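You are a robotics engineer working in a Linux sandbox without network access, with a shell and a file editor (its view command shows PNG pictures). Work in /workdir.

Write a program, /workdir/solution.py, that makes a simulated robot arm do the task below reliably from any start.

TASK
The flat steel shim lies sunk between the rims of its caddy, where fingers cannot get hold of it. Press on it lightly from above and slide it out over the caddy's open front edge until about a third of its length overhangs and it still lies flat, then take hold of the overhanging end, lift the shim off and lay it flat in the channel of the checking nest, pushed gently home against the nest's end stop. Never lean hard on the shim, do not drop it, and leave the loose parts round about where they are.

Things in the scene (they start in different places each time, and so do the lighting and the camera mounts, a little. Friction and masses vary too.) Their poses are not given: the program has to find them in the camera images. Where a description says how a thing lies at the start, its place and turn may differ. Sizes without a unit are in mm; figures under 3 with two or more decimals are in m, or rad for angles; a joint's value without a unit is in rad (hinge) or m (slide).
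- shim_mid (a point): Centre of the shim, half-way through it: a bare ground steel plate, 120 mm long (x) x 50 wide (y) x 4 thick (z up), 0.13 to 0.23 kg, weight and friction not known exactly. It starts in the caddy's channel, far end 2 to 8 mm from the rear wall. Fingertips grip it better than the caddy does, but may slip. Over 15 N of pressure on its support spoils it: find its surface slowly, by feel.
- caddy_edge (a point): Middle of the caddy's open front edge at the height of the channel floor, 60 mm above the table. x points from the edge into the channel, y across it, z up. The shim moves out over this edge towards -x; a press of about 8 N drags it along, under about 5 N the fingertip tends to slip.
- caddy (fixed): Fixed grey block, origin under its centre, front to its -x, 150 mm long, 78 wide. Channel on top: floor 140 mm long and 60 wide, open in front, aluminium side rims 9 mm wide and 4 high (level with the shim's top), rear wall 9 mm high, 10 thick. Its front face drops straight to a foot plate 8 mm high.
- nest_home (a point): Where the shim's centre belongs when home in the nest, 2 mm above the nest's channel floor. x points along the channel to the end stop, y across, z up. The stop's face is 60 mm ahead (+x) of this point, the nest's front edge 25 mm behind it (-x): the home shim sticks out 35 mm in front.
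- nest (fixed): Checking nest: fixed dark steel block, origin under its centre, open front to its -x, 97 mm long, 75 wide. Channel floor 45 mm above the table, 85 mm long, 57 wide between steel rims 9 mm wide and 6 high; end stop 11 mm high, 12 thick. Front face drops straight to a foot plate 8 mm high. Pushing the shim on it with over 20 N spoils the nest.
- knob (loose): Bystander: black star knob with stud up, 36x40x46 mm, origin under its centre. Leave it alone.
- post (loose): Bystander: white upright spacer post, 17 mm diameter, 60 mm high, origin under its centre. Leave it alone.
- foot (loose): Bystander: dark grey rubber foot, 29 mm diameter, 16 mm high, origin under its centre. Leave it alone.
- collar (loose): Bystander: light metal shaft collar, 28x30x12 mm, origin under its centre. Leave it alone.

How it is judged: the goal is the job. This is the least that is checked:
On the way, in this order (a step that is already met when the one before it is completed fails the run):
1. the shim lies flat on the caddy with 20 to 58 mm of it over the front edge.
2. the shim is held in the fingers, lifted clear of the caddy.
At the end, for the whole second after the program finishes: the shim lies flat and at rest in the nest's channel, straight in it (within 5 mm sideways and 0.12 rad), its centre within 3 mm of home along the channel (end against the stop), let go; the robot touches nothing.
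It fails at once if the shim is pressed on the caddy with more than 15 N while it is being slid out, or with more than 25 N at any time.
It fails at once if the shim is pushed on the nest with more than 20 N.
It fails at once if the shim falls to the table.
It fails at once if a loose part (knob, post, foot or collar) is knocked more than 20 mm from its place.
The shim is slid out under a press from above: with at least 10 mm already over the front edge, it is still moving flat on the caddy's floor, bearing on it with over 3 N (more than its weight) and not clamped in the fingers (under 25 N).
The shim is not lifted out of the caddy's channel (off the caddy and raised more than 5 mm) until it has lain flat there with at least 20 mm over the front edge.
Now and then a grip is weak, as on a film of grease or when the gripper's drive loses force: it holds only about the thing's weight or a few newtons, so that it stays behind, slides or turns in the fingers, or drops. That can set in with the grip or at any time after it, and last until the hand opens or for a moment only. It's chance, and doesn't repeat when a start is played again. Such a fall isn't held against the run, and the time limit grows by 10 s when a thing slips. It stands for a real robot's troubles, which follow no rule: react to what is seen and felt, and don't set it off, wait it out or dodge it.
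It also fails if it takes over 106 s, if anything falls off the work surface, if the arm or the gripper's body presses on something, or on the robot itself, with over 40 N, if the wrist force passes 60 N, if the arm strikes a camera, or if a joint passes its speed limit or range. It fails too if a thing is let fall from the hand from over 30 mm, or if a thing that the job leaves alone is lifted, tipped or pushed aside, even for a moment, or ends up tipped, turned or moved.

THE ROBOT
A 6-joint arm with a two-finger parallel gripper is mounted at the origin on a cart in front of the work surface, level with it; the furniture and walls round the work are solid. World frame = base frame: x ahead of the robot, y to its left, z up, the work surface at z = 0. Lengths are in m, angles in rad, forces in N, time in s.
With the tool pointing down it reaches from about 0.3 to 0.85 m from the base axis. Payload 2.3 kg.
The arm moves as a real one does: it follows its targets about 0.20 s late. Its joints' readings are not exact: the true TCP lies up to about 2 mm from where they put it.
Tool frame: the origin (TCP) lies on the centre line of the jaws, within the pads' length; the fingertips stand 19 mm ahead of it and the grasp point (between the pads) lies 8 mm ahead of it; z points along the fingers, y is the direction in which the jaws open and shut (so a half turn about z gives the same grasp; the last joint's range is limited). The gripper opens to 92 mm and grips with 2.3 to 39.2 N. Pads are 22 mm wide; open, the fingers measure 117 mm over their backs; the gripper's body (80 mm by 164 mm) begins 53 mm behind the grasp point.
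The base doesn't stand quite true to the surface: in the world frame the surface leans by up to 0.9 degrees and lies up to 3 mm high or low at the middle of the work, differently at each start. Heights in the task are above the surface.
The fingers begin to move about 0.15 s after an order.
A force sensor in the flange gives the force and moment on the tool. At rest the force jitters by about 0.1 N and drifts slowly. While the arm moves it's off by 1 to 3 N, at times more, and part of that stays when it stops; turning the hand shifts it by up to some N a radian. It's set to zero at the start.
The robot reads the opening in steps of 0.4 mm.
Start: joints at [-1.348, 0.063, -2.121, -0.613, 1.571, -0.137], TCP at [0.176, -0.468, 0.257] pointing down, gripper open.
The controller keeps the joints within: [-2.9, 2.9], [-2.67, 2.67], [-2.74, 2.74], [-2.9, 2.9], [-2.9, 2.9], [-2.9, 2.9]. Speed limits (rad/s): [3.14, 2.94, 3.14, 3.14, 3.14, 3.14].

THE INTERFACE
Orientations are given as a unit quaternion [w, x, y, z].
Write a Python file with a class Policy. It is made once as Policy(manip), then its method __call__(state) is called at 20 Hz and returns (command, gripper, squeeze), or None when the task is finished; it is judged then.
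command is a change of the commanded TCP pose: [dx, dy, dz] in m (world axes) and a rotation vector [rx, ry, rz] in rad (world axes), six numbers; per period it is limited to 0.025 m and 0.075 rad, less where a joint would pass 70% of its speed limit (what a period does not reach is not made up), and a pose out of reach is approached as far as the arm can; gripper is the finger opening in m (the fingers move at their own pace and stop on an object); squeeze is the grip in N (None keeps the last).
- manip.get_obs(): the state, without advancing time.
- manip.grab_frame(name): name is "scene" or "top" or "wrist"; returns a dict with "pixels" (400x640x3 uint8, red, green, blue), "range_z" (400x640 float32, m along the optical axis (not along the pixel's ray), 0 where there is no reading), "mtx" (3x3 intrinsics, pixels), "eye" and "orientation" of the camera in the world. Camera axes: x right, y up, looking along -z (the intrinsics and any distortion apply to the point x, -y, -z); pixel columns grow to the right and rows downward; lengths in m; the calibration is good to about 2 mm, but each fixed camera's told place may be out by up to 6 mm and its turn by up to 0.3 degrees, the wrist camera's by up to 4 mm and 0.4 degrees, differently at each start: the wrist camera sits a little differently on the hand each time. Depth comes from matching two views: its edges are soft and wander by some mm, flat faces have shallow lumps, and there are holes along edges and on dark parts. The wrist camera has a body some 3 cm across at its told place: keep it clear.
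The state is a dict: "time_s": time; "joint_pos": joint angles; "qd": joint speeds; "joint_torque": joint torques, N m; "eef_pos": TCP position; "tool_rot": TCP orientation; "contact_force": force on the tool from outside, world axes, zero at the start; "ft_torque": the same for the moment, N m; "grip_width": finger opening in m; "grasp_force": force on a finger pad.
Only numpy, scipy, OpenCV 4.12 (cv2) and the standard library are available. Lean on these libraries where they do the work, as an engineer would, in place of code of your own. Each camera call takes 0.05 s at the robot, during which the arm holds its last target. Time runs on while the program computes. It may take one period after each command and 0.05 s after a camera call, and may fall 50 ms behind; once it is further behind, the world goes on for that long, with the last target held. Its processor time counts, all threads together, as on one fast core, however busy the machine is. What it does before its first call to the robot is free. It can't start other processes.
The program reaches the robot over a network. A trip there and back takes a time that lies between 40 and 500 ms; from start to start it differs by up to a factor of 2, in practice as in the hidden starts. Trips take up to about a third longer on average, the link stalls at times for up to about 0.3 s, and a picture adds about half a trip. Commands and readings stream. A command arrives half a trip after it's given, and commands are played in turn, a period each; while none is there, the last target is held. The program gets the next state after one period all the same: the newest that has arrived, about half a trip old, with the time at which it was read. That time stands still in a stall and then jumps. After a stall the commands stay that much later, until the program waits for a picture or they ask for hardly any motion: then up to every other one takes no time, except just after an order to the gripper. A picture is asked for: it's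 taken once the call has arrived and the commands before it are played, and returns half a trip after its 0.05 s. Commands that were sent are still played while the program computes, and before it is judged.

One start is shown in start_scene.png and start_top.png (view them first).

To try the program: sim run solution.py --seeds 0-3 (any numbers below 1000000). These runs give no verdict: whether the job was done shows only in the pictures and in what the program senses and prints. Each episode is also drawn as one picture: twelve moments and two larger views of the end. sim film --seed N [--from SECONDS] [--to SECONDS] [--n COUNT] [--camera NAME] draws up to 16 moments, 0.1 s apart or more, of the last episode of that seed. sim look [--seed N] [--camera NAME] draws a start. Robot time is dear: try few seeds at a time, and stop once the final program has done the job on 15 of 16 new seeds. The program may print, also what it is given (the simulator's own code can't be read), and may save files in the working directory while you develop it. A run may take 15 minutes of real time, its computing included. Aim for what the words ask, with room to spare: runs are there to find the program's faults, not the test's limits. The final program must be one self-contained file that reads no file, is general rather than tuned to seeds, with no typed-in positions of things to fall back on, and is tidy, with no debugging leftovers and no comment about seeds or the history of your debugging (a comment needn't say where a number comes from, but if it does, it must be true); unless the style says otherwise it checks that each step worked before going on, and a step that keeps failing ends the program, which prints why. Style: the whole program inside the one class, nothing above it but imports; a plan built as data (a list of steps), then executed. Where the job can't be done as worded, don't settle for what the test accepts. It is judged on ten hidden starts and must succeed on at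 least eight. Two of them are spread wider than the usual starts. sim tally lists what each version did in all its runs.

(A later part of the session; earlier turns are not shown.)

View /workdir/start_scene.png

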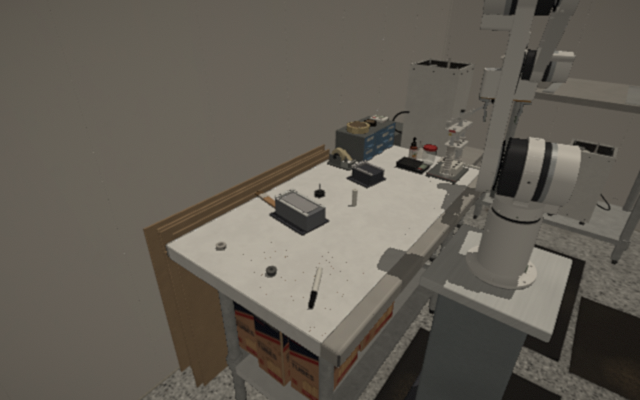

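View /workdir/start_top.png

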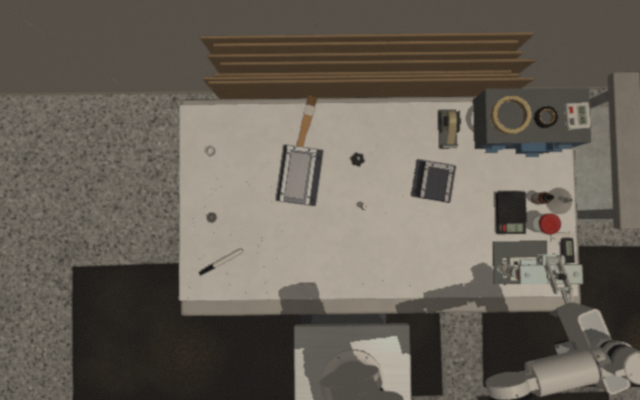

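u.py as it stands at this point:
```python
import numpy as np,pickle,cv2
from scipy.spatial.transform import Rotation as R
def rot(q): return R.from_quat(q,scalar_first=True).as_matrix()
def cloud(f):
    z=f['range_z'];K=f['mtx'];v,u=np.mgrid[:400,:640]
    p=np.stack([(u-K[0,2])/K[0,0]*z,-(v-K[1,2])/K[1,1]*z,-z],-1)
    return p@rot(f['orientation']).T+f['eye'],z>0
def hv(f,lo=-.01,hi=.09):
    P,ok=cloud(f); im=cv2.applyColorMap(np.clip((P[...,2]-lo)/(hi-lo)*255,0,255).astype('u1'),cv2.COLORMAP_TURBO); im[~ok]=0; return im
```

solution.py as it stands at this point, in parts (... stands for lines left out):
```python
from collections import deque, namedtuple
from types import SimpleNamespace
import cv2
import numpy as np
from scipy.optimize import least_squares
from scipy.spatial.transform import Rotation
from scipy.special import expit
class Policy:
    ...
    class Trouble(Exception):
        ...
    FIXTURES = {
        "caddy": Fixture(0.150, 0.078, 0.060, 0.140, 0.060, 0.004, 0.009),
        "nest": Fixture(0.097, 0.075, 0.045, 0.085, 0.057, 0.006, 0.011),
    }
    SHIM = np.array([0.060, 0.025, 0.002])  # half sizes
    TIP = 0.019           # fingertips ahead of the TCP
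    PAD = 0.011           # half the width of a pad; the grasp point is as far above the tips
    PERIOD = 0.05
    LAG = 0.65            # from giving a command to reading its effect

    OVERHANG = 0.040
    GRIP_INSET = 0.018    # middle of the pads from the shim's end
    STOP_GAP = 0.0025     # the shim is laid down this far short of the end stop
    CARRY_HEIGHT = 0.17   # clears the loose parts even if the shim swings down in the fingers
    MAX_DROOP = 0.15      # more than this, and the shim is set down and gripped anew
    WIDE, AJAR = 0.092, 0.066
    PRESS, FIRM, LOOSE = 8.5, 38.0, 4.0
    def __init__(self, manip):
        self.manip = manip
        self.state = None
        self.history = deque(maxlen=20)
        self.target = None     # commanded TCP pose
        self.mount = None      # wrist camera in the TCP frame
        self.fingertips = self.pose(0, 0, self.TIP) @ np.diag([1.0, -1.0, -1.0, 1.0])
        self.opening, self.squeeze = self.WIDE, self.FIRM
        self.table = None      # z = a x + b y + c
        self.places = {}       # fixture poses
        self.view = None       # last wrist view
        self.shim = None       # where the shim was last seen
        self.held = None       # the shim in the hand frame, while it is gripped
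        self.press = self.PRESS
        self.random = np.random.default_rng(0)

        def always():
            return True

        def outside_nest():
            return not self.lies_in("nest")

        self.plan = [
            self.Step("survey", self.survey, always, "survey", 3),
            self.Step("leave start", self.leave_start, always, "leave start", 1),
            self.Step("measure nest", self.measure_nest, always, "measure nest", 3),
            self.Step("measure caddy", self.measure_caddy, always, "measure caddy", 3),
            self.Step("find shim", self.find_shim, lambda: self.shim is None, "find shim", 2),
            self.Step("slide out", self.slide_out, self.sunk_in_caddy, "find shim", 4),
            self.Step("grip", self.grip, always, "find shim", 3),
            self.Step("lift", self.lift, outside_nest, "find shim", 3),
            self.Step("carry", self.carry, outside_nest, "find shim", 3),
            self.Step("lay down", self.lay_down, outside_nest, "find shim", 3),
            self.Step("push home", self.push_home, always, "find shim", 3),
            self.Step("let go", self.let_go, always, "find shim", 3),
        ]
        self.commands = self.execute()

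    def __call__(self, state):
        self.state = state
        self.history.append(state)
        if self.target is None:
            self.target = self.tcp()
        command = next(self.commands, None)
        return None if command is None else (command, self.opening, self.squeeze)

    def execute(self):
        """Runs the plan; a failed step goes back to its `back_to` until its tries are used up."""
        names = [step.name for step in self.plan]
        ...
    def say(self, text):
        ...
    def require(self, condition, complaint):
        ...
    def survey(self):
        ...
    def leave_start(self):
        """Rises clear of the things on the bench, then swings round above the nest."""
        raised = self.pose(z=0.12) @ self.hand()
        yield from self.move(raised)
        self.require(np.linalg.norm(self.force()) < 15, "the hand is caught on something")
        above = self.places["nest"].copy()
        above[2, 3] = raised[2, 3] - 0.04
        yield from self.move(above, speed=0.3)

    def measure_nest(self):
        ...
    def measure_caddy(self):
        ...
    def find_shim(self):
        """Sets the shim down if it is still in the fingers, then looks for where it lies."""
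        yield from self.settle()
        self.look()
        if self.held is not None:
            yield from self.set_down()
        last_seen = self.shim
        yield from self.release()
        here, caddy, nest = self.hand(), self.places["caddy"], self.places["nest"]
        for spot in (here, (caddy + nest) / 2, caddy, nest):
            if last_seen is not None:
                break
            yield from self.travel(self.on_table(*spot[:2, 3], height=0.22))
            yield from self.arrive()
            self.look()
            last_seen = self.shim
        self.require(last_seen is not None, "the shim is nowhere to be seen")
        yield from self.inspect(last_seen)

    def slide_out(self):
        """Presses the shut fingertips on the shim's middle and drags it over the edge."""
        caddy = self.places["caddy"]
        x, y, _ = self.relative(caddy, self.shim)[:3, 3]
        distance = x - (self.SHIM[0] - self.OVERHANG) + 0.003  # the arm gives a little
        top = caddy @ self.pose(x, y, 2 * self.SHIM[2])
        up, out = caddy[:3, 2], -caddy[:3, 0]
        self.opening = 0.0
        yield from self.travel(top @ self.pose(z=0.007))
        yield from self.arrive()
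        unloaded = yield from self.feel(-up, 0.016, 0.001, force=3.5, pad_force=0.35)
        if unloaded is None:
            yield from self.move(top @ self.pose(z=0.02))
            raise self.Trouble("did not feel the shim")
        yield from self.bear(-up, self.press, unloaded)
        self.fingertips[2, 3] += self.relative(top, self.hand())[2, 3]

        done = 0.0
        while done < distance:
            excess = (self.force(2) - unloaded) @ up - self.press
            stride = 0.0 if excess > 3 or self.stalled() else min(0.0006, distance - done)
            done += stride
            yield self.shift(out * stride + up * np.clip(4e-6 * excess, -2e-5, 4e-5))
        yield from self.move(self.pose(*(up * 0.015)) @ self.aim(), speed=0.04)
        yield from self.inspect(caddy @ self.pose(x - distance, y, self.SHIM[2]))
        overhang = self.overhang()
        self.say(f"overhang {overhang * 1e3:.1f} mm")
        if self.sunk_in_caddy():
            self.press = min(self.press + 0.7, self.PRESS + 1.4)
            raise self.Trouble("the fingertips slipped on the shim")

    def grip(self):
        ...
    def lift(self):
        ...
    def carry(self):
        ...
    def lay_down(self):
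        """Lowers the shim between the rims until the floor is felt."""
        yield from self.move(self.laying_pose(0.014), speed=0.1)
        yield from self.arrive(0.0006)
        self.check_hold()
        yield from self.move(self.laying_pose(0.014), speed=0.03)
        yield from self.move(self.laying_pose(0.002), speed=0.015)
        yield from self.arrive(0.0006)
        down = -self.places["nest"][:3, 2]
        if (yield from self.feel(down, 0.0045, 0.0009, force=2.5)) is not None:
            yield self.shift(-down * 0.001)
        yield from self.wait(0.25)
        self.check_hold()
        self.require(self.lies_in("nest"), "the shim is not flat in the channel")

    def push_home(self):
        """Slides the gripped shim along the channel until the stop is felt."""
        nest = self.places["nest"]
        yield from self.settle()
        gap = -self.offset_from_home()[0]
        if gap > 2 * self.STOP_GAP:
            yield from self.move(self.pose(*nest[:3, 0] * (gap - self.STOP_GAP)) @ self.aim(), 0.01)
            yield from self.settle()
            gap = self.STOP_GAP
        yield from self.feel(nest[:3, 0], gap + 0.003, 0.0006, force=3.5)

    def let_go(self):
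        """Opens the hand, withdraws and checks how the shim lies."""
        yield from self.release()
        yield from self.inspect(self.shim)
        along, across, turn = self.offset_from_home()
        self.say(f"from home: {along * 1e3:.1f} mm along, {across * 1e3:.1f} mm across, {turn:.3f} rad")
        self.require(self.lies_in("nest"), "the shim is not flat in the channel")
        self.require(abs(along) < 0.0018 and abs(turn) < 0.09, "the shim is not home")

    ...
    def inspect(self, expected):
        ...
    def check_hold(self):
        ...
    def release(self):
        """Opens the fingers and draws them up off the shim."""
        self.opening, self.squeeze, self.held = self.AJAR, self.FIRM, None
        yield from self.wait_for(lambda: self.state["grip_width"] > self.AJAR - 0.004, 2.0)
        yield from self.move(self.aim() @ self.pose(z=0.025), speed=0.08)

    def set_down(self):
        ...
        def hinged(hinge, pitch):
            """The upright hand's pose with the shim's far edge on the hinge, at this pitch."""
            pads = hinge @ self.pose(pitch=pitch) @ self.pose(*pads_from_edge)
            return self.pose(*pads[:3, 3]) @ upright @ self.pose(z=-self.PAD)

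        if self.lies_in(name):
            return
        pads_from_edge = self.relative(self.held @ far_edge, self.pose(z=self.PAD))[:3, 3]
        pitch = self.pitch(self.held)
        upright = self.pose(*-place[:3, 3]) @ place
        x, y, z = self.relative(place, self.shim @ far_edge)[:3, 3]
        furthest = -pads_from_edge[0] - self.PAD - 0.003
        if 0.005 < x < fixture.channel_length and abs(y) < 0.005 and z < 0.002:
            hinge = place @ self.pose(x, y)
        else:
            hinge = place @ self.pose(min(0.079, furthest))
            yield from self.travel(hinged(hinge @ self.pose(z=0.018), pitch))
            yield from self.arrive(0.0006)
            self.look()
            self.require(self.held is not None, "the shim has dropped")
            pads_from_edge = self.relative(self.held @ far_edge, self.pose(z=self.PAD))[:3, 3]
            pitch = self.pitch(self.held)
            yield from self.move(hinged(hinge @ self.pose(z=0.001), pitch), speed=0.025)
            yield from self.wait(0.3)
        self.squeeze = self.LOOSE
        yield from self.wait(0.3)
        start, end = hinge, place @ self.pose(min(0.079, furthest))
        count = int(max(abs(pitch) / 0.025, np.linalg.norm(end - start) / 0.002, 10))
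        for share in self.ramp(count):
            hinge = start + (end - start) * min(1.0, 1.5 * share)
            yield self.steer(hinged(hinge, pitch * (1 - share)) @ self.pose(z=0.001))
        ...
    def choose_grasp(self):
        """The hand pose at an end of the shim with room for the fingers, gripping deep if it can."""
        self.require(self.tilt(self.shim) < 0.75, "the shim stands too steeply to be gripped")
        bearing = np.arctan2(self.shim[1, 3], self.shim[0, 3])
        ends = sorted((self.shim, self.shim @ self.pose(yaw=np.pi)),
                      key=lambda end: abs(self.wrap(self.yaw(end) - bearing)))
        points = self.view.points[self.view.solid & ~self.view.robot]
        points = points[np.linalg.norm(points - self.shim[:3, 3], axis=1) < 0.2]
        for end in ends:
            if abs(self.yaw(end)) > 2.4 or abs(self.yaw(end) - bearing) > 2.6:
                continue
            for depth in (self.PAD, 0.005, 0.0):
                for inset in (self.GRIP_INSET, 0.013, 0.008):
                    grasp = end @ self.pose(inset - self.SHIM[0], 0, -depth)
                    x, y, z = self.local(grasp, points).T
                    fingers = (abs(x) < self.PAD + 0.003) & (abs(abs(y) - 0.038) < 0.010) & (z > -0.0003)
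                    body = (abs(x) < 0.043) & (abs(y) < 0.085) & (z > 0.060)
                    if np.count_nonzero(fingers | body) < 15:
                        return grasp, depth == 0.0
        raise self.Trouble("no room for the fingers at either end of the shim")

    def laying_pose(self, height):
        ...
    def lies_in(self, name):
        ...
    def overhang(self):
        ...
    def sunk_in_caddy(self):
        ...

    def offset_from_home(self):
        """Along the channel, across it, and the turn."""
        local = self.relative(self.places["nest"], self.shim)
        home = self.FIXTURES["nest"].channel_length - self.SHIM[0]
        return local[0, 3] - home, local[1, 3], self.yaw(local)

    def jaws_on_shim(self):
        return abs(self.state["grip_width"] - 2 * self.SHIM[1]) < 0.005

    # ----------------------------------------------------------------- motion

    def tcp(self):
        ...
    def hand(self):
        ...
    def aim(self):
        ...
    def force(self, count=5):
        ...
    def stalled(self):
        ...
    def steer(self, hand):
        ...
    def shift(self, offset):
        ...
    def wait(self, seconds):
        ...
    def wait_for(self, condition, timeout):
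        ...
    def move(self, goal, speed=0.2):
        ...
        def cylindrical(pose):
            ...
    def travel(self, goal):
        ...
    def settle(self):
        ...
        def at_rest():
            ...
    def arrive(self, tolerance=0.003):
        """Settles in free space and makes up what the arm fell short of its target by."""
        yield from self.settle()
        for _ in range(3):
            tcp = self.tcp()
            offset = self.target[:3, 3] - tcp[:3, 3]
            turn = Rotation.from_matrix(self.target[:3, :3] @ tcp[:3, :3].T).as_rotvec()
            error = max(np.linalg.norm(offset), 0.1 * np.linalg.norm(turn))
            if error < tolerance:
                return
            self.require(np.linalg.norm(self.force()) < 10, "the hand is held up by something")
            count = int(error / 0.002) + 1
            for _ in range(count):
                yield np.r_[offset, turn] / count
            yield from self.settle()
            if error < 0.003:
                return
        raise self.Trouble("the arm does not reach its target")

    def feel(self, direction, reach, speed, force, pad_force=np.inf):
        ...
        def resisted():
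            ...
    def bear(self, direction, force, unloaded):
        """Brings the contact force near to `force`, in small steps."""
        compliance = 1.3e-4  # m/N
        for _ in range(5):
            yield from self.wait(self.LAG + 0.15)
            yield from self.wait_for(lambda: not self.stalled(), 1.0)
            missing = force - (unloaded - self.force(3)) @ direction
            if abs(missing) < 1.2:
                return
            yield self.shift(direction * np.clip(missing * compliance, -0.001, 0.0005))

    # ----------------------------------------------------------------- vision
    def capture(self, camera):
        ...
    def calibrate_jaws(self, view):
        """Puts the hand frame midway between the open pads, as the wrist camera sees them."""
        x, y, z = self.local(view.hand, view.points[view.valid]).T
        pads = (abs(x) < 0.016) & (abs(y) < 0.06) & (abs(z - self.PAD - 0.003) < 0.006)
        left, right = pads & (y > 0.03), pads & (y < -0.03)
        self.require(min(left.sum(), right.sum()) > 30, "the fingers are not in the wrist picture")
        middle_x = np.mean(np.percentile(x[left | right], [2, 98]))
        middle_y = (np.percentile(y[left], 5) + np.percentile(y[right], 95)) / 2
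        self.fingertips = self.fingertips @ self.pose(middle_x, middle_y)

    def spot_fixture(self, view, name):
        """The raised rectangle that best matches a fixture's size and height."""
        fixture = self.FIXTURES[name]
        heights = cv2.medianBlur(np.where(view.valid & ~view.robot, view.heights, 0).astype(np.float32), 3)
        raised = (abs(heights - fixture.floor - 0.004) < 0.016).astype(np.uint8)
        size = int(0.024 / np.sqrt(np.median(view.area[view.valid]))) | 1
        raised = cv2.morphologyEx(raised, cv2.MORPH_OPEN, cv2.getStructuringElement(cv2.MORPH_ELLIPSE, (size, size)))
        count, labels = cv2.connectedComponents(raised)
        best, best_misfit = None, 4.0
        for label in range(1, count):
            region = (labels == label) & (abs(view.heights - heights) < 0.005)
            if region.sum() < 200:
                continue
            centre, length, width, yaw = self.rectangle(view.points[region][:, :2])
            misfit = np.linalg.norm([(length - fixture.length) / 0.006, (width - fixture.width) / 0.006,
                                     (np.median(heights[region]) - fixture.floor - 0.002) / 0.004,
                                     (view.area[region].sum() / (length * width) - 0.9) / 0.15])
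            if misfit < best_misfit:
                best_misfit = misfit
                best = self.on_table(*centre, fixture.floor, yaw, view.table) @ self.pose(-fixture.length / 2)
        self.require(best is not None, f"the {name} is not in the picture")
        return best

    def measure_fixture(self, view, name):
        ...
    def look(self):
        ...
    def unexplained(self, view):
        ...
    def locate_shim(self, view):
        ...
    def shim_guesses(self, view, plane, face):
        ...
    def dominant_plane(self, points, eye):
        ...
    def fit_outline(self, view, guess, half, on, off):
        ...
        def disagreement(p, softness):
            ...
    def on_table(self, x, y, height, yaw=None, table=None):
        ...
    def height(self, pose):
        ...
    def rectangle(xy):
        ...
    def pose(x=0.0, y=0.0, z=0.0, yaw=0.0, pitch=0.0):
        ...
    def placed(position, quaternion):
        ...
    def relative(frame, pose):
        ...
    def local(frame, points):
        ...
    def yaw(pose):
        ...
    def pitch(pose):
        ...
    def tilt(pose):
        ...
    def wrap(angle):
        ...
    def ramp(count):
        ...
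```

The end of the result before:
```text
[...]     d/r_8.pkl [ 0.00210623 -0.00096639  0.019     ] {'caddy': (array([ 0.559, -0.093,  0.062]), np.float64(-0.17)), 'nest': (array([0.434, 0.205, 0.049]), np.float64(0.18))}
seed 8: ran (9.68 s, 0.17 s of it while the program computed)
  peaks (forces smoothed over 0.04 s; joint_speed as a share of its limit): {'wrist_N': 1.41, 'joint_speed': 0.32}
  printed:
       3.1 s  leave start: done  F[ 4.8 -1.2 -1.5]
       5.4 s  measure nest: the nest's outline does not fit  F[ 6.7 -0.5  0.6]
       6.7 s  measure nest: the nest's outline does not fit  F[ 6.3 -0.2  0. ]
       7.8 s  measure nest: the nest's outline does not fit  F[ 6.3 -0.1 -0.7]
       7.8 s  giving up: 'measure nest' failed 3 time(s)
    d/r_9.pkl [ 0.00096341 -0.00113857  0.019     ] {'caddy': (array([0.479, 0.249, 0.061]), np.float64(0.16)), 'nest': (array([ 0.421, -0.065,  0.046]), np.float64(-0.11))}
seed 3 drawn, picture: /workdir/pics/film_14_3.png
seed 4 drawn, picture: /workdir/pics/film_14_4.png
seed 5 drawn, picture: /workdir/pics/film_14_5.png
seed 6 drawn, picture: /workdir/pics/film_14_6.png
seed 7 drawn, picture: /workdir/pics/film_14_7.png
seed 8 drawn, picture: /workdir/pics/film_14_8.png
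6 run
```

```bash
cd /workdir; cat > off2.py <<'E'
import pickle,time,numpy as np,cv2,sys
from solution import Policy
from u import hv
np.set_printoptions(precision=4,suppress=True,linewidth=200)
class M:
    def grab_frame(s,n): return s.f
ims=[]
for r in (5,6,7,8,9,10,11,12):
    fr,L,N,pl,mo=pickle.load(open(f'd/r_{r}.pkl','rb'))
    m=M();p=Policy(m);p.mount=mo;m.f=fr[0][1];p.state=fr[0][2];p.table=p.capture('top').table
    out=[]
    for k in (2,3):
        p.fingertips=Policy(m).fingertips
        m.f=fr[k][1];p.state=fr[k][2];v=p.capture('wrist');p.calibrate_jaws(v);v=p.capture('wrist')
        x,y,z=p.local(v.hand,v.points[v.valid]).T*1e3
        a=(abs(x)<12)&(abs(abs(y)-50)<6)&(z>-10)&(z<12)
        b=(x>9)&(x<15)&(abs(abs(y)-52)<3)&(abs(z-75)<8)
        c=(abs(x)<8)&(abs(y)<47.5)&(abs(y)>44)&(z>10)&(z<32)
        d=(x>14)&(x<20)&(abs(abs(y)-62)<6)&(z>60)&(z<86)
        e=(x>18)&(x<25)&(abs(y)<40)&(z>70)&(z<100)
        out.append([np.percentile(z[a],3),np.median(z[b]),np.percentile(z[c],95),np.percentile(z[d],5),np.percentile(z[e],5)])
        if k==2:
            f=p.FIXTURES['nest'];half=np.array([f.length,f.width])/2
            top = v.valid & (abs(v.heights - f.floor - 0.004) < 0.010); below = v.valid & (v.heights < f.floor - 0.006)
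            g=p.spot_fixture(v,'nest')@p.pose(half[0]);c,mis=p.fit_outline(v,g,half,top,below);print(r,'misfit',mis,p.relative(g,c)[:2,3],p.yaw(p.relative(g,c)))
            im=m.f['pixels'][...,::-1].copy();q=p.local(c,v.points);o=np.max(abs(q[...,:2])-half,-1)
            im[top&(o>0)]=(0,0,255);im[below&(o<0)]=(255,0,0);ims.append(im)
    t=(fr[-1][3][2,3]-.019)*1e3;print('   touch',round(t,2),np.array(out)+t)
cv2.imwrite('m.png',np.vstack([np.hstack(ims[:3]),np.hstack(ims[3:6])]))
E
python3 off2.py
```

View /workdir/m.png

```text
5 misfit 0.0228 [0.0014 0.0017] -0.007977496182721174
   touch 1.77 [[-3.3904 76.4099 24.9534 71.4292 85.9186]
 [-2.3786 76.3768 25.1723 71.5563 85.9073]]
6 misfit 0.019 [0.0015 0.0019] -0.00028145447826945897
   touch 1.7 [[-1.7196 74.8181 25.6149 72.3219 86.6762]
 [-1.8432 75.084  25.5701 72.2681 86.6041]]
7 misfit 0.2282 [0.0032 0.0081] 0.06896625113735988
   touch 0.0 [[-4.7458 70.8143 25.0175 71.5663 86.1391]
 [-3.9545 70.8099 25.1    71.6042 86.137 ]]
8 misfit 0.2386 [-0.0019 -0.0076] 0.021122198873952516
   touch 0.0 [[-4.9594 70.9433 24.3755 70.9266 85.5769]
 [-4.5666 68.7263 24.4045 70.7989 85.5736]]
9 misfit 0.242 [0.0018 0.0067] -0.005244129001855048
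   touch 0.0 [[-5.4897 74.7996 24.3565 70.6931 85.3512]
 [-6.3905 70.5435 24.3574 70.7062 85.2895]]
10 misfit 0.0202 [-0.0019  0.0015] 0.00463895511538906
   touch 4.77 [[ 0.4289 73.4736 25.2962 71.4766 86.7073]
 [ 0.8565 74.249  25.2774 71.658  86.7609]]
11 misfit 0.2908 [0.0008 0.0037] 0.06073198488258338
   touch 4.36 [[-1.7527 73.2377 25.8603 72.2185 87.5399]
 [-1.916  73.3177 25.8041 72.2819 87.5269]]
12 misfit 0.332 [-0.0012 -0.0035] 0.22443803712674099
   touch -2.1 [[-5.6898 72.0709 24.6577 71.0449 85.2891]
 [-5.3339 69.6219 24.6733 71.0285 85.2528]]
```

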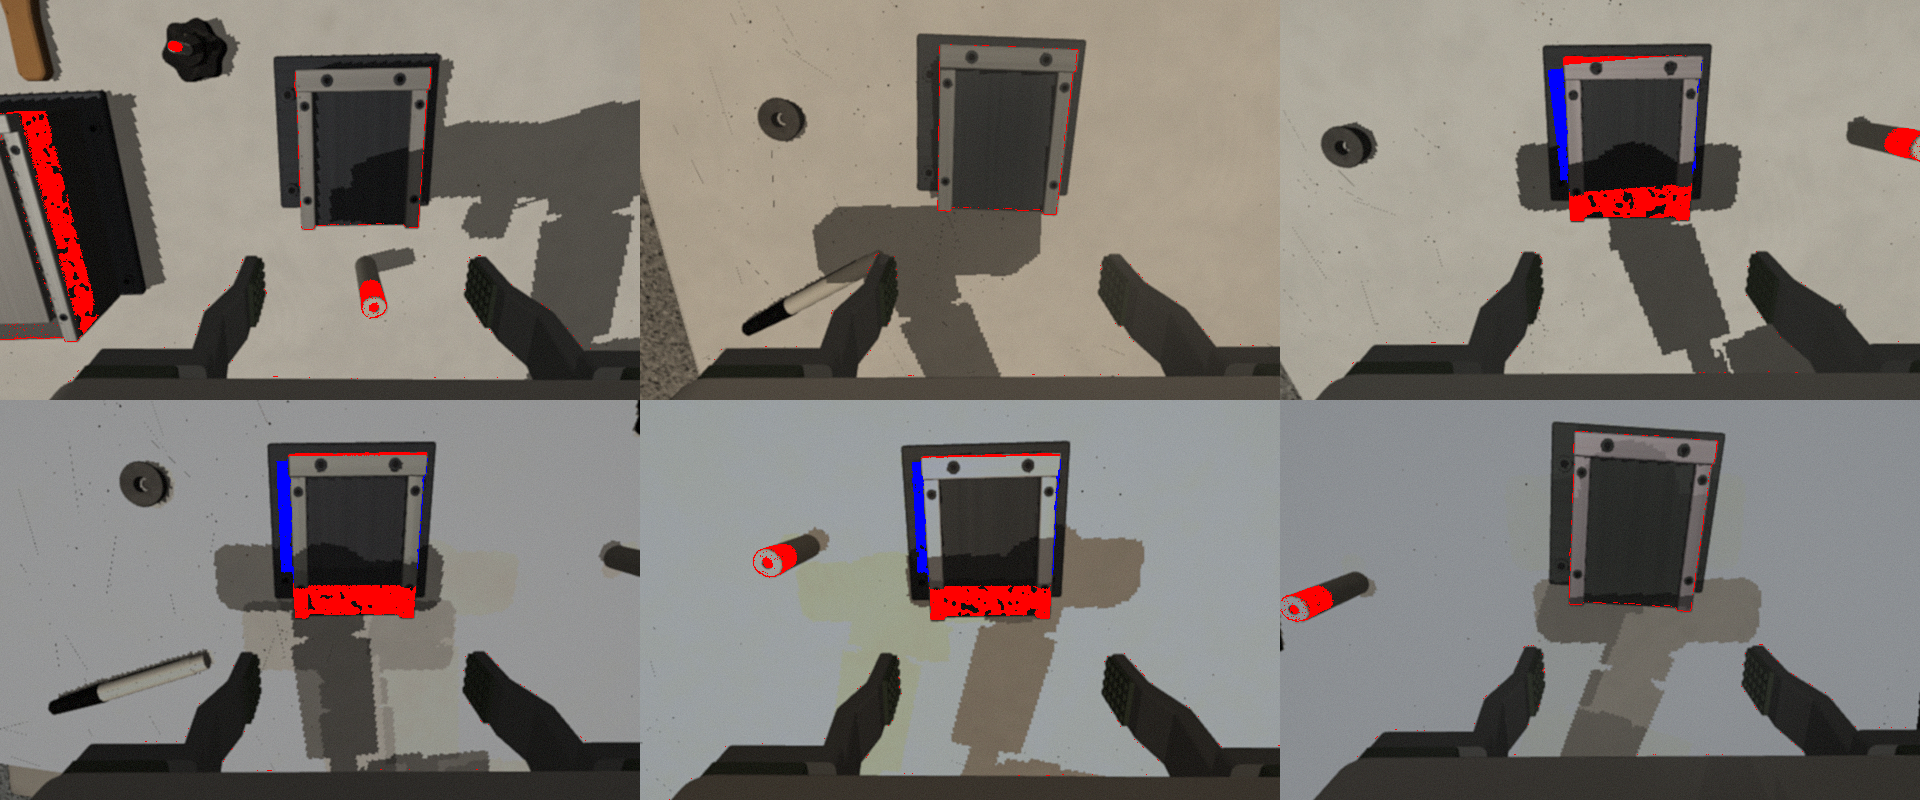

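```bash
cd /workdir; cat > ed.py <<'E'
s=open('solution.py').read()
def rep(a,b):
    global s
    assert s.count(a)==1,(a,s.count(a)); s=s.replace(a,b)
def save(): open('solution.py','w').write(s)
E
python3 - <<'E'
import ed; from ed import rep
rep("""        raised = cv2.morphologyEx(raised, cv2.MORPH_OPEN, cv2.getStructuringElement(cv2.MORPH_ELLIPSE, (size, size)))
        count, labels = cv2.connectedComponents(raised)
""","""        disc = cv2.getStructuringElement(cv2.MORPH_ELLIPSE, (size, size))
        raised[~view.valid] = cv2.morphologyEx(raised, cv2.MORPH_CLOSE, disc)[~view.valid]
        broad = cv2.morphologyEx(raised, cv2.MORPH_OPEN, disc)  # without thin things such as the post
        corners = cv2.dilate(broad, np.ones((size // 3 | 1, size // 3 | 1), np.uint8))
        count, labels = cv2.connectedComponents(raised & corners)
""")
rep("""            region = (labels == label) & (abs(view.heights - heights) < 0.005)
""","""            region = (labels == label) & (abs(view.heights - fixture.floor - 0.004) < 0.012)
            region &= view.valid & (abs(view.heights - heights) < 0.005)
""")
rep("(view.area[region].sum() / (length * width) - 0.9) / 0.15]","(view.area[region].sum() / (length * width) - 0.85) / 0.2]")
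rep("""        self.fingertips = self.fingertips @ self.pose(middle_x, middle_y)
""","""        faces = (abs(x - middle_x) < 0.008) & (abs(abs(y - middle_y) - self.WIDE / 2 + 0.00025) < 0.00175)
        faces &= abs(z - self.PAD_TOP + 0.004) < 0.011
        self.require(faces.sum() > 30, "the pads are not in the wrist picture")
        self.fingertips = self.fingertips @ self.pose(middle_x, middle_y, np.percentile(z[faces], 95) - self.PAD_TOP)
""")
rep("""    PERIOD = 0.05
""","""    PAD_TOP = 0.0252      # how far above the tips the wrist camera sees the pads end
    PERIOD = 0.05
""")
rep('''"""Puts the hand frame midway between the open pads, as the wrist camera sees them."""''','''"""Puts the hand frame where the wrist camera sees the open pads, which cancels its mount's error."""''')
rep("""        yield from self.travel(top @ self.pose(z=0.007))
        yield from self.arrive()
""","""        yield from self.travel(top @ self.pose(z=0.014))
        yield from self.move(top @ self.pose(z=0.0045), speed=0.015)
        yield from self.arrive(0.001)
""")
rep("self.feel(-up, 0.016, 0.001,","self.feel(-up, 0.012, 0.001,")
rep("np.linalg.norm(self.force()) < 10","np.linalg.norm(self.force()) < 18")
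rep("np.linalg.norm(self.force()) < 15","np.linalg.norm(self.force()) < 18")
ed.save()
E
cat > off3.py <<'E'
import pickle,time,numpy as np,cv2,sys,glob
from solution import Policy
np.set_printoptions(precision=2,suppress=True,linewidth=200)
class M:
    def grab_frame(s,n): return s.f
for r in map(int,sys.argv[1:]):
    fr,L,N,pl,mo=pickle.load(open(f'd/r_{r}.pkl','rb'))
    m=M();p=Policy(m);p.mount=mo;m.f=fr[0][1];p.state=fr[0][2];v=p.capture('top');p.table=v.table
    sh=lambda T:np.r_[T[:3,3]*1e3,p.yaw(T)*100]
    for n in p.FIXTURES:p.places[n]=p.spot_fixture(v,n)
    print(r,'top',[sh(p.relative(pl[n],p.places[n])) for n in pl])
    for k in range(2,len(fr)):
        m.f=fr[k][1];p.state=fr[k][2]
        if p.state['grip_width']<.09 and k<len(fr)-1: continue
        v=p.capture('wrist')
        if p.state['grip_width']>.09:
            p.fingertips=Policy(m).fingertips;v=p.capture('wrist');p.calibrate_jaws(v)
        n=min(pl,key=lambda n:np.linalg.norm(pl[n][:2,3]-v.hand[:2,3]))
        try:
            if k==len(fr)-1 and p.state['grip_width']<.09:
                p.shim=p.locate_shim(v);print('   final',np.array(p.offset_from_home())*1e3);continue
            g=p.spot_fixture(v,n);p.measure_fixture(v,n);print('  ',n,sh(p.relative(p.places[n],g)),sh(p.relative(pl[n],p.places[n])),p.fingertips[:3,3]*1e3,fr[-1][3][2,3]*1e3)
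        except Policy.Trouble as e: print('  ',n,e)
E
python3 off3.py 5 6 7 8 9 10 11 12
```

```text
5 top [array([10.26,  7.03,  3.62,  0.49]), array([9.82, 1.89, 3.43, 3.8 ])]
   nest [-2.13 -0.23  0.   -0.59] [ 0.01  0.01 -0.    0.04] [-1.08  0.89 21.01] 20.766924698245145
   caddy [-2.95 -1.17  0.    0.34] [-0.05  0.15 -0.   -0.11] [-1.05  0.86 20.79] 20.766924698245145
   final [ 0.67 -0.39  3.06]
6 top [array([2.56, 3.76, 1.71, 1.13]), array([0.7 , 3.36, 3.27, 3.59])]
   nest [-1.4  -1.02  0.   -0.58] [ 0.   -0.15  0.    0.26] [ 0.26 -2.47 20.29] 20.704245030489425
   caddy [-2.78 -0.28  0.   -0.4 ] [-0.01 -0.15 -0.    0.23] [ 0.14 -2.46 20.32] 20.704245030489425
   final [-0.21 -0.01 -0.58]
7 top [array([ 0.18, -3.87, -0.  ,  5.39]), array([-0.49,  0.22,  0.  , -1.03])]
   nest [-1.79 -0.26 -0.   -1.03] [-5.51  1.18 -0.82  0.79] [ 1.55  0.3  19.18] 19.0
   nest [-2.31 -0.88  0.    0.56] [-5.46  0.85 -0.84  0.7 ] [ 1.32  0.26 19.1 ] 19.0
   nest [-2.21 -1.42  0.   -0.38] [-5.5   0.97 -0.84  1.11] [ 1.51  0.3  19.07] 19.0
8 top [array([-0.98, -1.09,  0.  ,  1.53]), array([-0.  , -0.55,  0.  ,  0.  ])]
   nest [-1.83 -0.4  -0.   -0.42] [-4.28 -1.84 -2.1   1.18] [ 1.64 -0.95 19.82] 19.0
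   nest [-1.66 -0.42  0.   -0.45] [-4.15 -1.37 -2.12  0.86] [ 1.01 -0.86 19.79] 19.0
   nest [-2.04 -2.21  0.    1.06] [-4.19 -1.2  -2.13  0.54] [ 1.72 -0.97 19.68] 19.0
9 top [array([-0.53,  0.51, -0.  , -0.32]), array([-0.37,  0.56, -0.  , -0.  ])]
   nest [-1.25 -0.06  0.   -0.98] [-4.87  0.58 -1.96  2.81] [ 0.68 -1.1  19.83] 19.0
   nest [-2.03  0.21 -0.   -1.79] [-4.81  0.59 -1.96  3.  ] [ 0.22 -1.09 19.84] 19.0
   nest [-1.88  0.44  0.   -1.16] [-4.81  0.55 -1.95  2.71] [ 0.86 -1.14 19.94] 19.0
10 top [array([-2.57,  2.13, -2.8 , -0.71]), array([-4.37, -0.65, -2.72,  3.19])]
   nest [-1.28 -1.41  0.   -0.54] [ 0.05 -0.05 -0.    0.06] [ 2.27  0.23 23.67] 23.766580893515297
   caddy [-1.63 -1.7   0.    0.22] [ 0.07 -0.    0.   -0.14] [ 2.47  0.23 23.68] 23.766580893515297
   final [0.07 0.13 0.08]
11 top [array([-3.06,  1.12,  0.41,  2.34]), array([-0.2 ,  4.26,  0.5 , -2.27])]
   nest [-2.08 -2.02 -0.    0.17] [-0.11 -0.37  0.03  0.93] [ 3.17  1.16 22.69] 23.36044427155329
   nest [-1.14 -1.31  0.   -0.39] [ 0.02 -0.27 -0.    0.61] [ 3.49  1.24 22.75] 23.36044427155329
   caddy [-2.42 -1.43  0.    0.25] [ 0.06  0.05 -0.   -0.01] [ 3.29  1.22 22.7 ] 23.36044427155329
   final [-0.29  0.   -4.7 ]
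12 top [array([ 3.6 ,  2.5 , -4.36, -1.89]), array([ 4.75, -0.31, -2.86, -0.4 ])]
   nest [-1.26  0.13 -0.   -0.89] [ 0.14 -0.02  0.02  0.32] [ 2.26  1.35 17.44] 16.900941921528826
   nest [-1.6  -1.28 -0.    0.24] [ 0.08 -0.27 -0.    0.53] [ 1.66  1.29 17.42] 16.900941921528826
   caddy [-2.12 -0.74  0.   -0.24] [-0.03  0.16 -0.   -0.07] [ 1.71  1.31 17.4 ] 16.900941921528826
   final [ 1.29  0.22 -1.77]
```

```bash
cd /workdir; python3 - <<'E'
import ed; from ed import rep
a=ed.s.index("        def always():"); b=ed.s.index("        self.commands = self.execute()")
ed.s=ed.s[:a]+'''        def always():
            return True

        def holding():
            return self.held is not None

        def to_be_laid():
            return holding() and not (self.lies_in("nest") and self.near_home(0.010, 0.03))

        def to_be_carried():
            return holding() and not self.near_home(0.035, 0.4)

        step = self.Step
        self.plan = [
            step("survey", self.survey, always, "survey", 3),
            step("leave start", self.leave_start, always, "leave start", 1),
            step("measure nest", self.measure_nest, always, "measure nest", 3),
            step("measure caddy", self.measure_caddy, always, "measure caddy", 3),
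            step("find shim", self.find_shim, lambda: self.shim is None, "find shim", 3),
            step("slide out", self.slide_out, self.sunk_in_caddy, "find shim", 4),
            step("grip", self.grip, lambda: not self.is_home(), "find shim", 3),
            step("lift", self.lift, to_be_laid, "find shim", 3),
            step("carry", self.carry, to_be_carried, "find shim", 3),
            step("lay down", self.lay_down, to_be_laid, "find shim", 3),
            step("push home", self.push_home, holding, "find shim", 3),
            step("let go", self.let_go, holding, "find shim", 3),
        ]
'''+ed.s[b:]
rep("""        if self.held is not None:
            yield from self.set_down()
""","""        if self.held is not None:
            yield from self.set_down()
        elif self.shim is None:
            yield from self.wait(0.3)
            self.require(not self.jaws_on_shim(), "something is in the fingers but cannot be made out")
""")
rep("""        if unloaded is None:
            yield from self.move(top @ self.pose(z=0.02))
            raise self.Trouble("did not feel the shim")
        yield from self.bear(-up, self.press, unloaded)
""","""        self.require(unloaded is not None, "did not feel the shim")
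        yield from self.bear(-up, self.press, unloaded)
""")
rep("""            yield self.shift(direction * np.clip(missing * compliance, -0.001, 0.0005))
""","""            yield self.shift(direction * np.clip(missing * compliance, -0.001, 0.0005))
        self.require(abs(missing) < 3, "the press does not settle")
""")
rep("""        if gap > 2 * self.STOP_GAP:""","""        if gap > self.STOP_GAP + 0.0015:""")
rep("""        yield from self.feel(nest[:3, 0], gap + 0.003, 0.0006, force=3.5)
""","""        felt = yield from self.feel(nest[:3, 0], gap + 0.0035, 0.0006, force=3.5)
        self.require(felt is not None, "did not feel the end stop")
""")
rep("""        self.require(self.lies_in("nest"), "the shim is not flat in the channel")
        self.require(abs(along) < 0.0018 and abs(turn) < 0.09, "the shim is not home")
""","""        self.require(self.is_home(), "the shim is not flat in the channel and against the stop")
""")
rep("""    def jaws_on_shim(self):""","""    def near_home(self, distance, angle):
        along, across, turn = self.offset_from_home()
        above = self.relative(self.places["nest"], self.shim)[2, 3]
        return np.linalg.norm([along, across, above]) < distance and abs(turn) < angle

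    def is_home(self):
        along, across, turn = self.offset_from_home()
        return self.lies_in("nest") and along > -0.0015 and abs(across) < 0.004 and abs(turn) < 0.09

    def jaws_on_shim(self):""")
rep("""        yield from self.move(self.aim() @ self.pose(z=0.025), speed=0.08)""","""        yield from self.move(self.aim() @ self.pose(z=0.025), speed=0.08)""")
rep("hinged(hinge, pitch * (1 - share)) @ self.pose(z=0.001))","hinged(hinge, pitch * (1 - share)) @ self.pose(z=0.001 * (2 * share - 1)))")
rep("(z > 0.060)","(z > 0.062)")
ed.save()
E
cat > emu.txt <<'E'
    def hook(s, st):
        if not hasattr(s, 'k'): s.k = 0; s.over = False
        if any(t.startswith(AFTER) for _, t in s.notes): s.k += 1
    def alter(s, r):
        if s.k > DELAY and not s.over:
            if s.k == DELAY + 1: s.say('   EMULATED FAULT')
            if r[1] > 0 or s.k > DELAY + LAST: s.over = True
            else: return r[0], (0.056 if DROP else r[1]), 2.3
        return r
E
mk(){ (cat solution.py harness.txt emu.txt; echo "AFTER,DELAY,LAST,DROP=$2") > $1.py; }
mk eA "'grip: done',0,9999,0"; mk eB "'lift: done',25,9999,0"; mk eC "'lift: done',27,10,1"
sim run eA.py --seeds 3; sim run eB.py --seeds 7; sim run eC.py --seeds 8
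```

```text
seed 3: ran (63.55 s, 0.35 s of it while the program computed)
  peaks (forces smoothed over 0.04 s; joint_speed as a share of its limit): {'wrist_N': 8.42, 'joint_speed': 0.33}
  printed:
       0.0 s  survey: done
       3.7 s  leave start: done  F[-4.2 -1.1 -1.4]
       5.9 s  measure nest: done
       9.0 s  measure caddy: done
      17.1 s     felt True after 4.7
      25.3 s     shim [535.967, -124.531, 58.929, 0.04, -0.008, 0.008]  F[-5.   1.1  7.3]
      25.3 s  overhang 40.6 mm
      25.3 s  slide out: done
      27.8 s  grip: done
      27.8 s     EMULATED FAULT
      28.8 s     held [42.423, 0.123, 4.743, -0.001, 0.14, 0.003]
      28.8 s  lift: done
      31.2 s     held [-12.476, 0.364, -47.086, 3.051, 1.713, 0.014]  F[-1.7 -2.9 -3.2]
      31.2 s  carry: the shim has turned in the fingers
      32.2 s     held [-12.578, 0.467, -46.844, 3.06, 1.715, 0.012]
      34.3 s     held [-4.15, 0.226, -50.147, -0.038, 1.556, -0.001]
      42.3 s     shim [481.476, 151.326, 44.416, -0.214, -0.008, 0.008]
      42.3 s  find shim: done
      45.2 s  grip: done
      46.3 s     held [42.313, 0.026, 10.902, -0.004, 0.011, 0.0]
      46.3 s  lift: done
      48.2 s     held [42.349, 0.049, 10.901, -0.004, 0.012, 0.0]
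      53.3 s     felt True after 2.3
      53.6 s     held [42.758, 0.009, 11.021, -0.004, 0.009, 0.002]
      53.6 s  lay down: done
      59.8 s     felt True after 3.2  F[-4.6  0.5 -2.1]
      59.8 s  push home: done
      61.8 s     shim [495.874, 148.098, 44.486, -0.208, -0.008, 0.008]  F[-7.1  1.1 -2. ]
      61.8 s  from home: 0.6 mm along, -0.0 mm across, 0.005 rad
      61.8 s  let go: done
      61.8 s  the shim is home
    d/r_13.pkl [0.00155392 0.00030096 0.01905582] {'caddy': (array([ 0.517, -0.124,  0.057]), np.float64(0.04)), 'nest': (array([0.471, 0.154, 0.042]), np.float64(-0.21))}
seed 3 drawn, picture: /workdir/pics/film_15_3.png
1 run
seed 7: ran (52.76 s, 0.43 s of it while the program computed)
  peaks (forces smoothed over 0.04 s; joint_speed as a share of its limit): {'wrist_N': 8.28, 'joint_speed': 0.45}
  printed:
       0.0 s  survey: done
       4.0 s  leave start: done  F[-4.3  0.3  1.5]
       6.2 s  measure nest: done  F[-3.9  1.4  1.8]
       9.5 s  measure caddy: done  F[-4.2  2.4 -0.3]
      17.4 s     felt True after 5.2
      25.9 s     shim [571.73, -97.73, 60.984, -0.182, 0.006, 0.013]  F[-5.6  1.7  7.8]
      25.9 s  overhang 40.8 mm
      25.9 s  slide out: done
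      29.0 s  grip: done
      30.0 s     held [42.478, -0.066, 11.178, -0.002, 0.009, 0.001]
      30.0 s  lift: done
      31.6 s     EMULATED FAULT
      32.6 s     shim [347.112, 133.764, 2.974, -0.123, 0.003, 0.015]  F[-4.   2.6 -1.1]
      32.6 s  carry: the shim is no longer in the fingers
      33.7 s     shim [347.076, 133.816, 2.976, -0.12, 0.001, 0.011]  F[-4.3  1.3 -0.1]
      40.2 s  find shim: the arm does not reach its target  F[-4.3  1.2 -2.2]
      40.9 s     shim [347.531, 133.801, 2.139, -0.123, 0.001, 0.011]
      45.6 s  find shim: the arm does not reach its target
      46.3 s     shim [347.532, 133.676, 2.137, -0.118, 0.002, 0.013]
      51.3 s  find shim: the arm does not reach its target
      51.3 s  giving up: 'find shim' failed 3 time(s)
    d/r_14.pkl [ 0.00164286 -0.00094714  0.01967862] {'caddy': (array([ 0.553, -0.094,  0.06 ]), np.float64(-0.16)), 'nest': (array([0.43 , 0.202, 0.047]), np.float64(0.2))}
seed 7 drawn, picture: /workdir/pics/film_16_7.png
1 run
seed 8: ran (55.0 s, 0.26 s of it while the program computed)
  peaks (forces smoothed over 0.04 s; joint_speed as a share of its limit): {'wrist_N': 8.59, 'joint_speed': 0.36}
  printed:
       0.0 s  survey: done
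       3.1 s  leave start: done  F[ 4.8 -1.2 -1.5]
       5.4 s  measure nest: done  F[ 6.7 -0.5  0.6]
       8.9 s  measure caddy: done  F[ 7.7 -0.7 -1.9]
      16.5 s     felt True after 4.1  F[7.5 1.9 0.9]
      25.0 s     shim [493.652, 251.419, 60.632, 0.144, 0.011, -0.002]  F[10.4  1.6  7.1]
      25.0 s  overhang 40.6 mm
      25.0 s  slide out: done
      27.8 s  grip: done  F[7.9 1.2 0.8]
      28.9 s     held [42.042, 0.341, 11.164, 0.0, 0.01, -0.003]  F[ 7.2  1.6 -3.4]
      28.9 s  lift: done
      30.8 s     EMULATED FAULT  F[ 8.   2.2 -3.1]
      31.7 s     shim [353.396, -0.621, 1.359, 0.047, 0.011, -0.004]  F[ 8.8 -0.3  0.2]
      31.7 s  carry: the shim is no longer in the fingers
      32.8 s     shim [353.706, -0.598, 1.331, 0.047, 0.013, 0.0]  F[ 6.1  0.4 -0.3]
      40.4 s  find shim: the arm does not reach its target  F[ 7.7 -0.5  0.2]
      41.1 s     shim [352.885, -1.3, 1.406, 0.047, 0.011, -0.004]  F[ 6.3  0.4 -0.2]
      47.0 s  find shim: the arm does not reach its target  F[ 8.1 -0.6 -0.1]
      47.7 s     shim [353.086, -1.275, 1.393, 0.048, 0.011, -0.005]  F[ 6.4  0.7 -0.5]
      53.5 s  find shim: the arm does not reach its target  F[ 7.   1.3 -0.3]
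      53.5 s  giving up: 'find shim' failed 3 time(s)
    d/r_15.pkl [ 0.00067785 -0.00109778  0.02014304] {'caddy': (array([0.474, 0.249, 0.059]), np.float64(0.16)), 'nest': (array([ 0.416, -0.064,  0.044]), np.float64(-0.08))}
seed 8 drawn, picture: /workdir/pics/film_17_8.png
1 run
```

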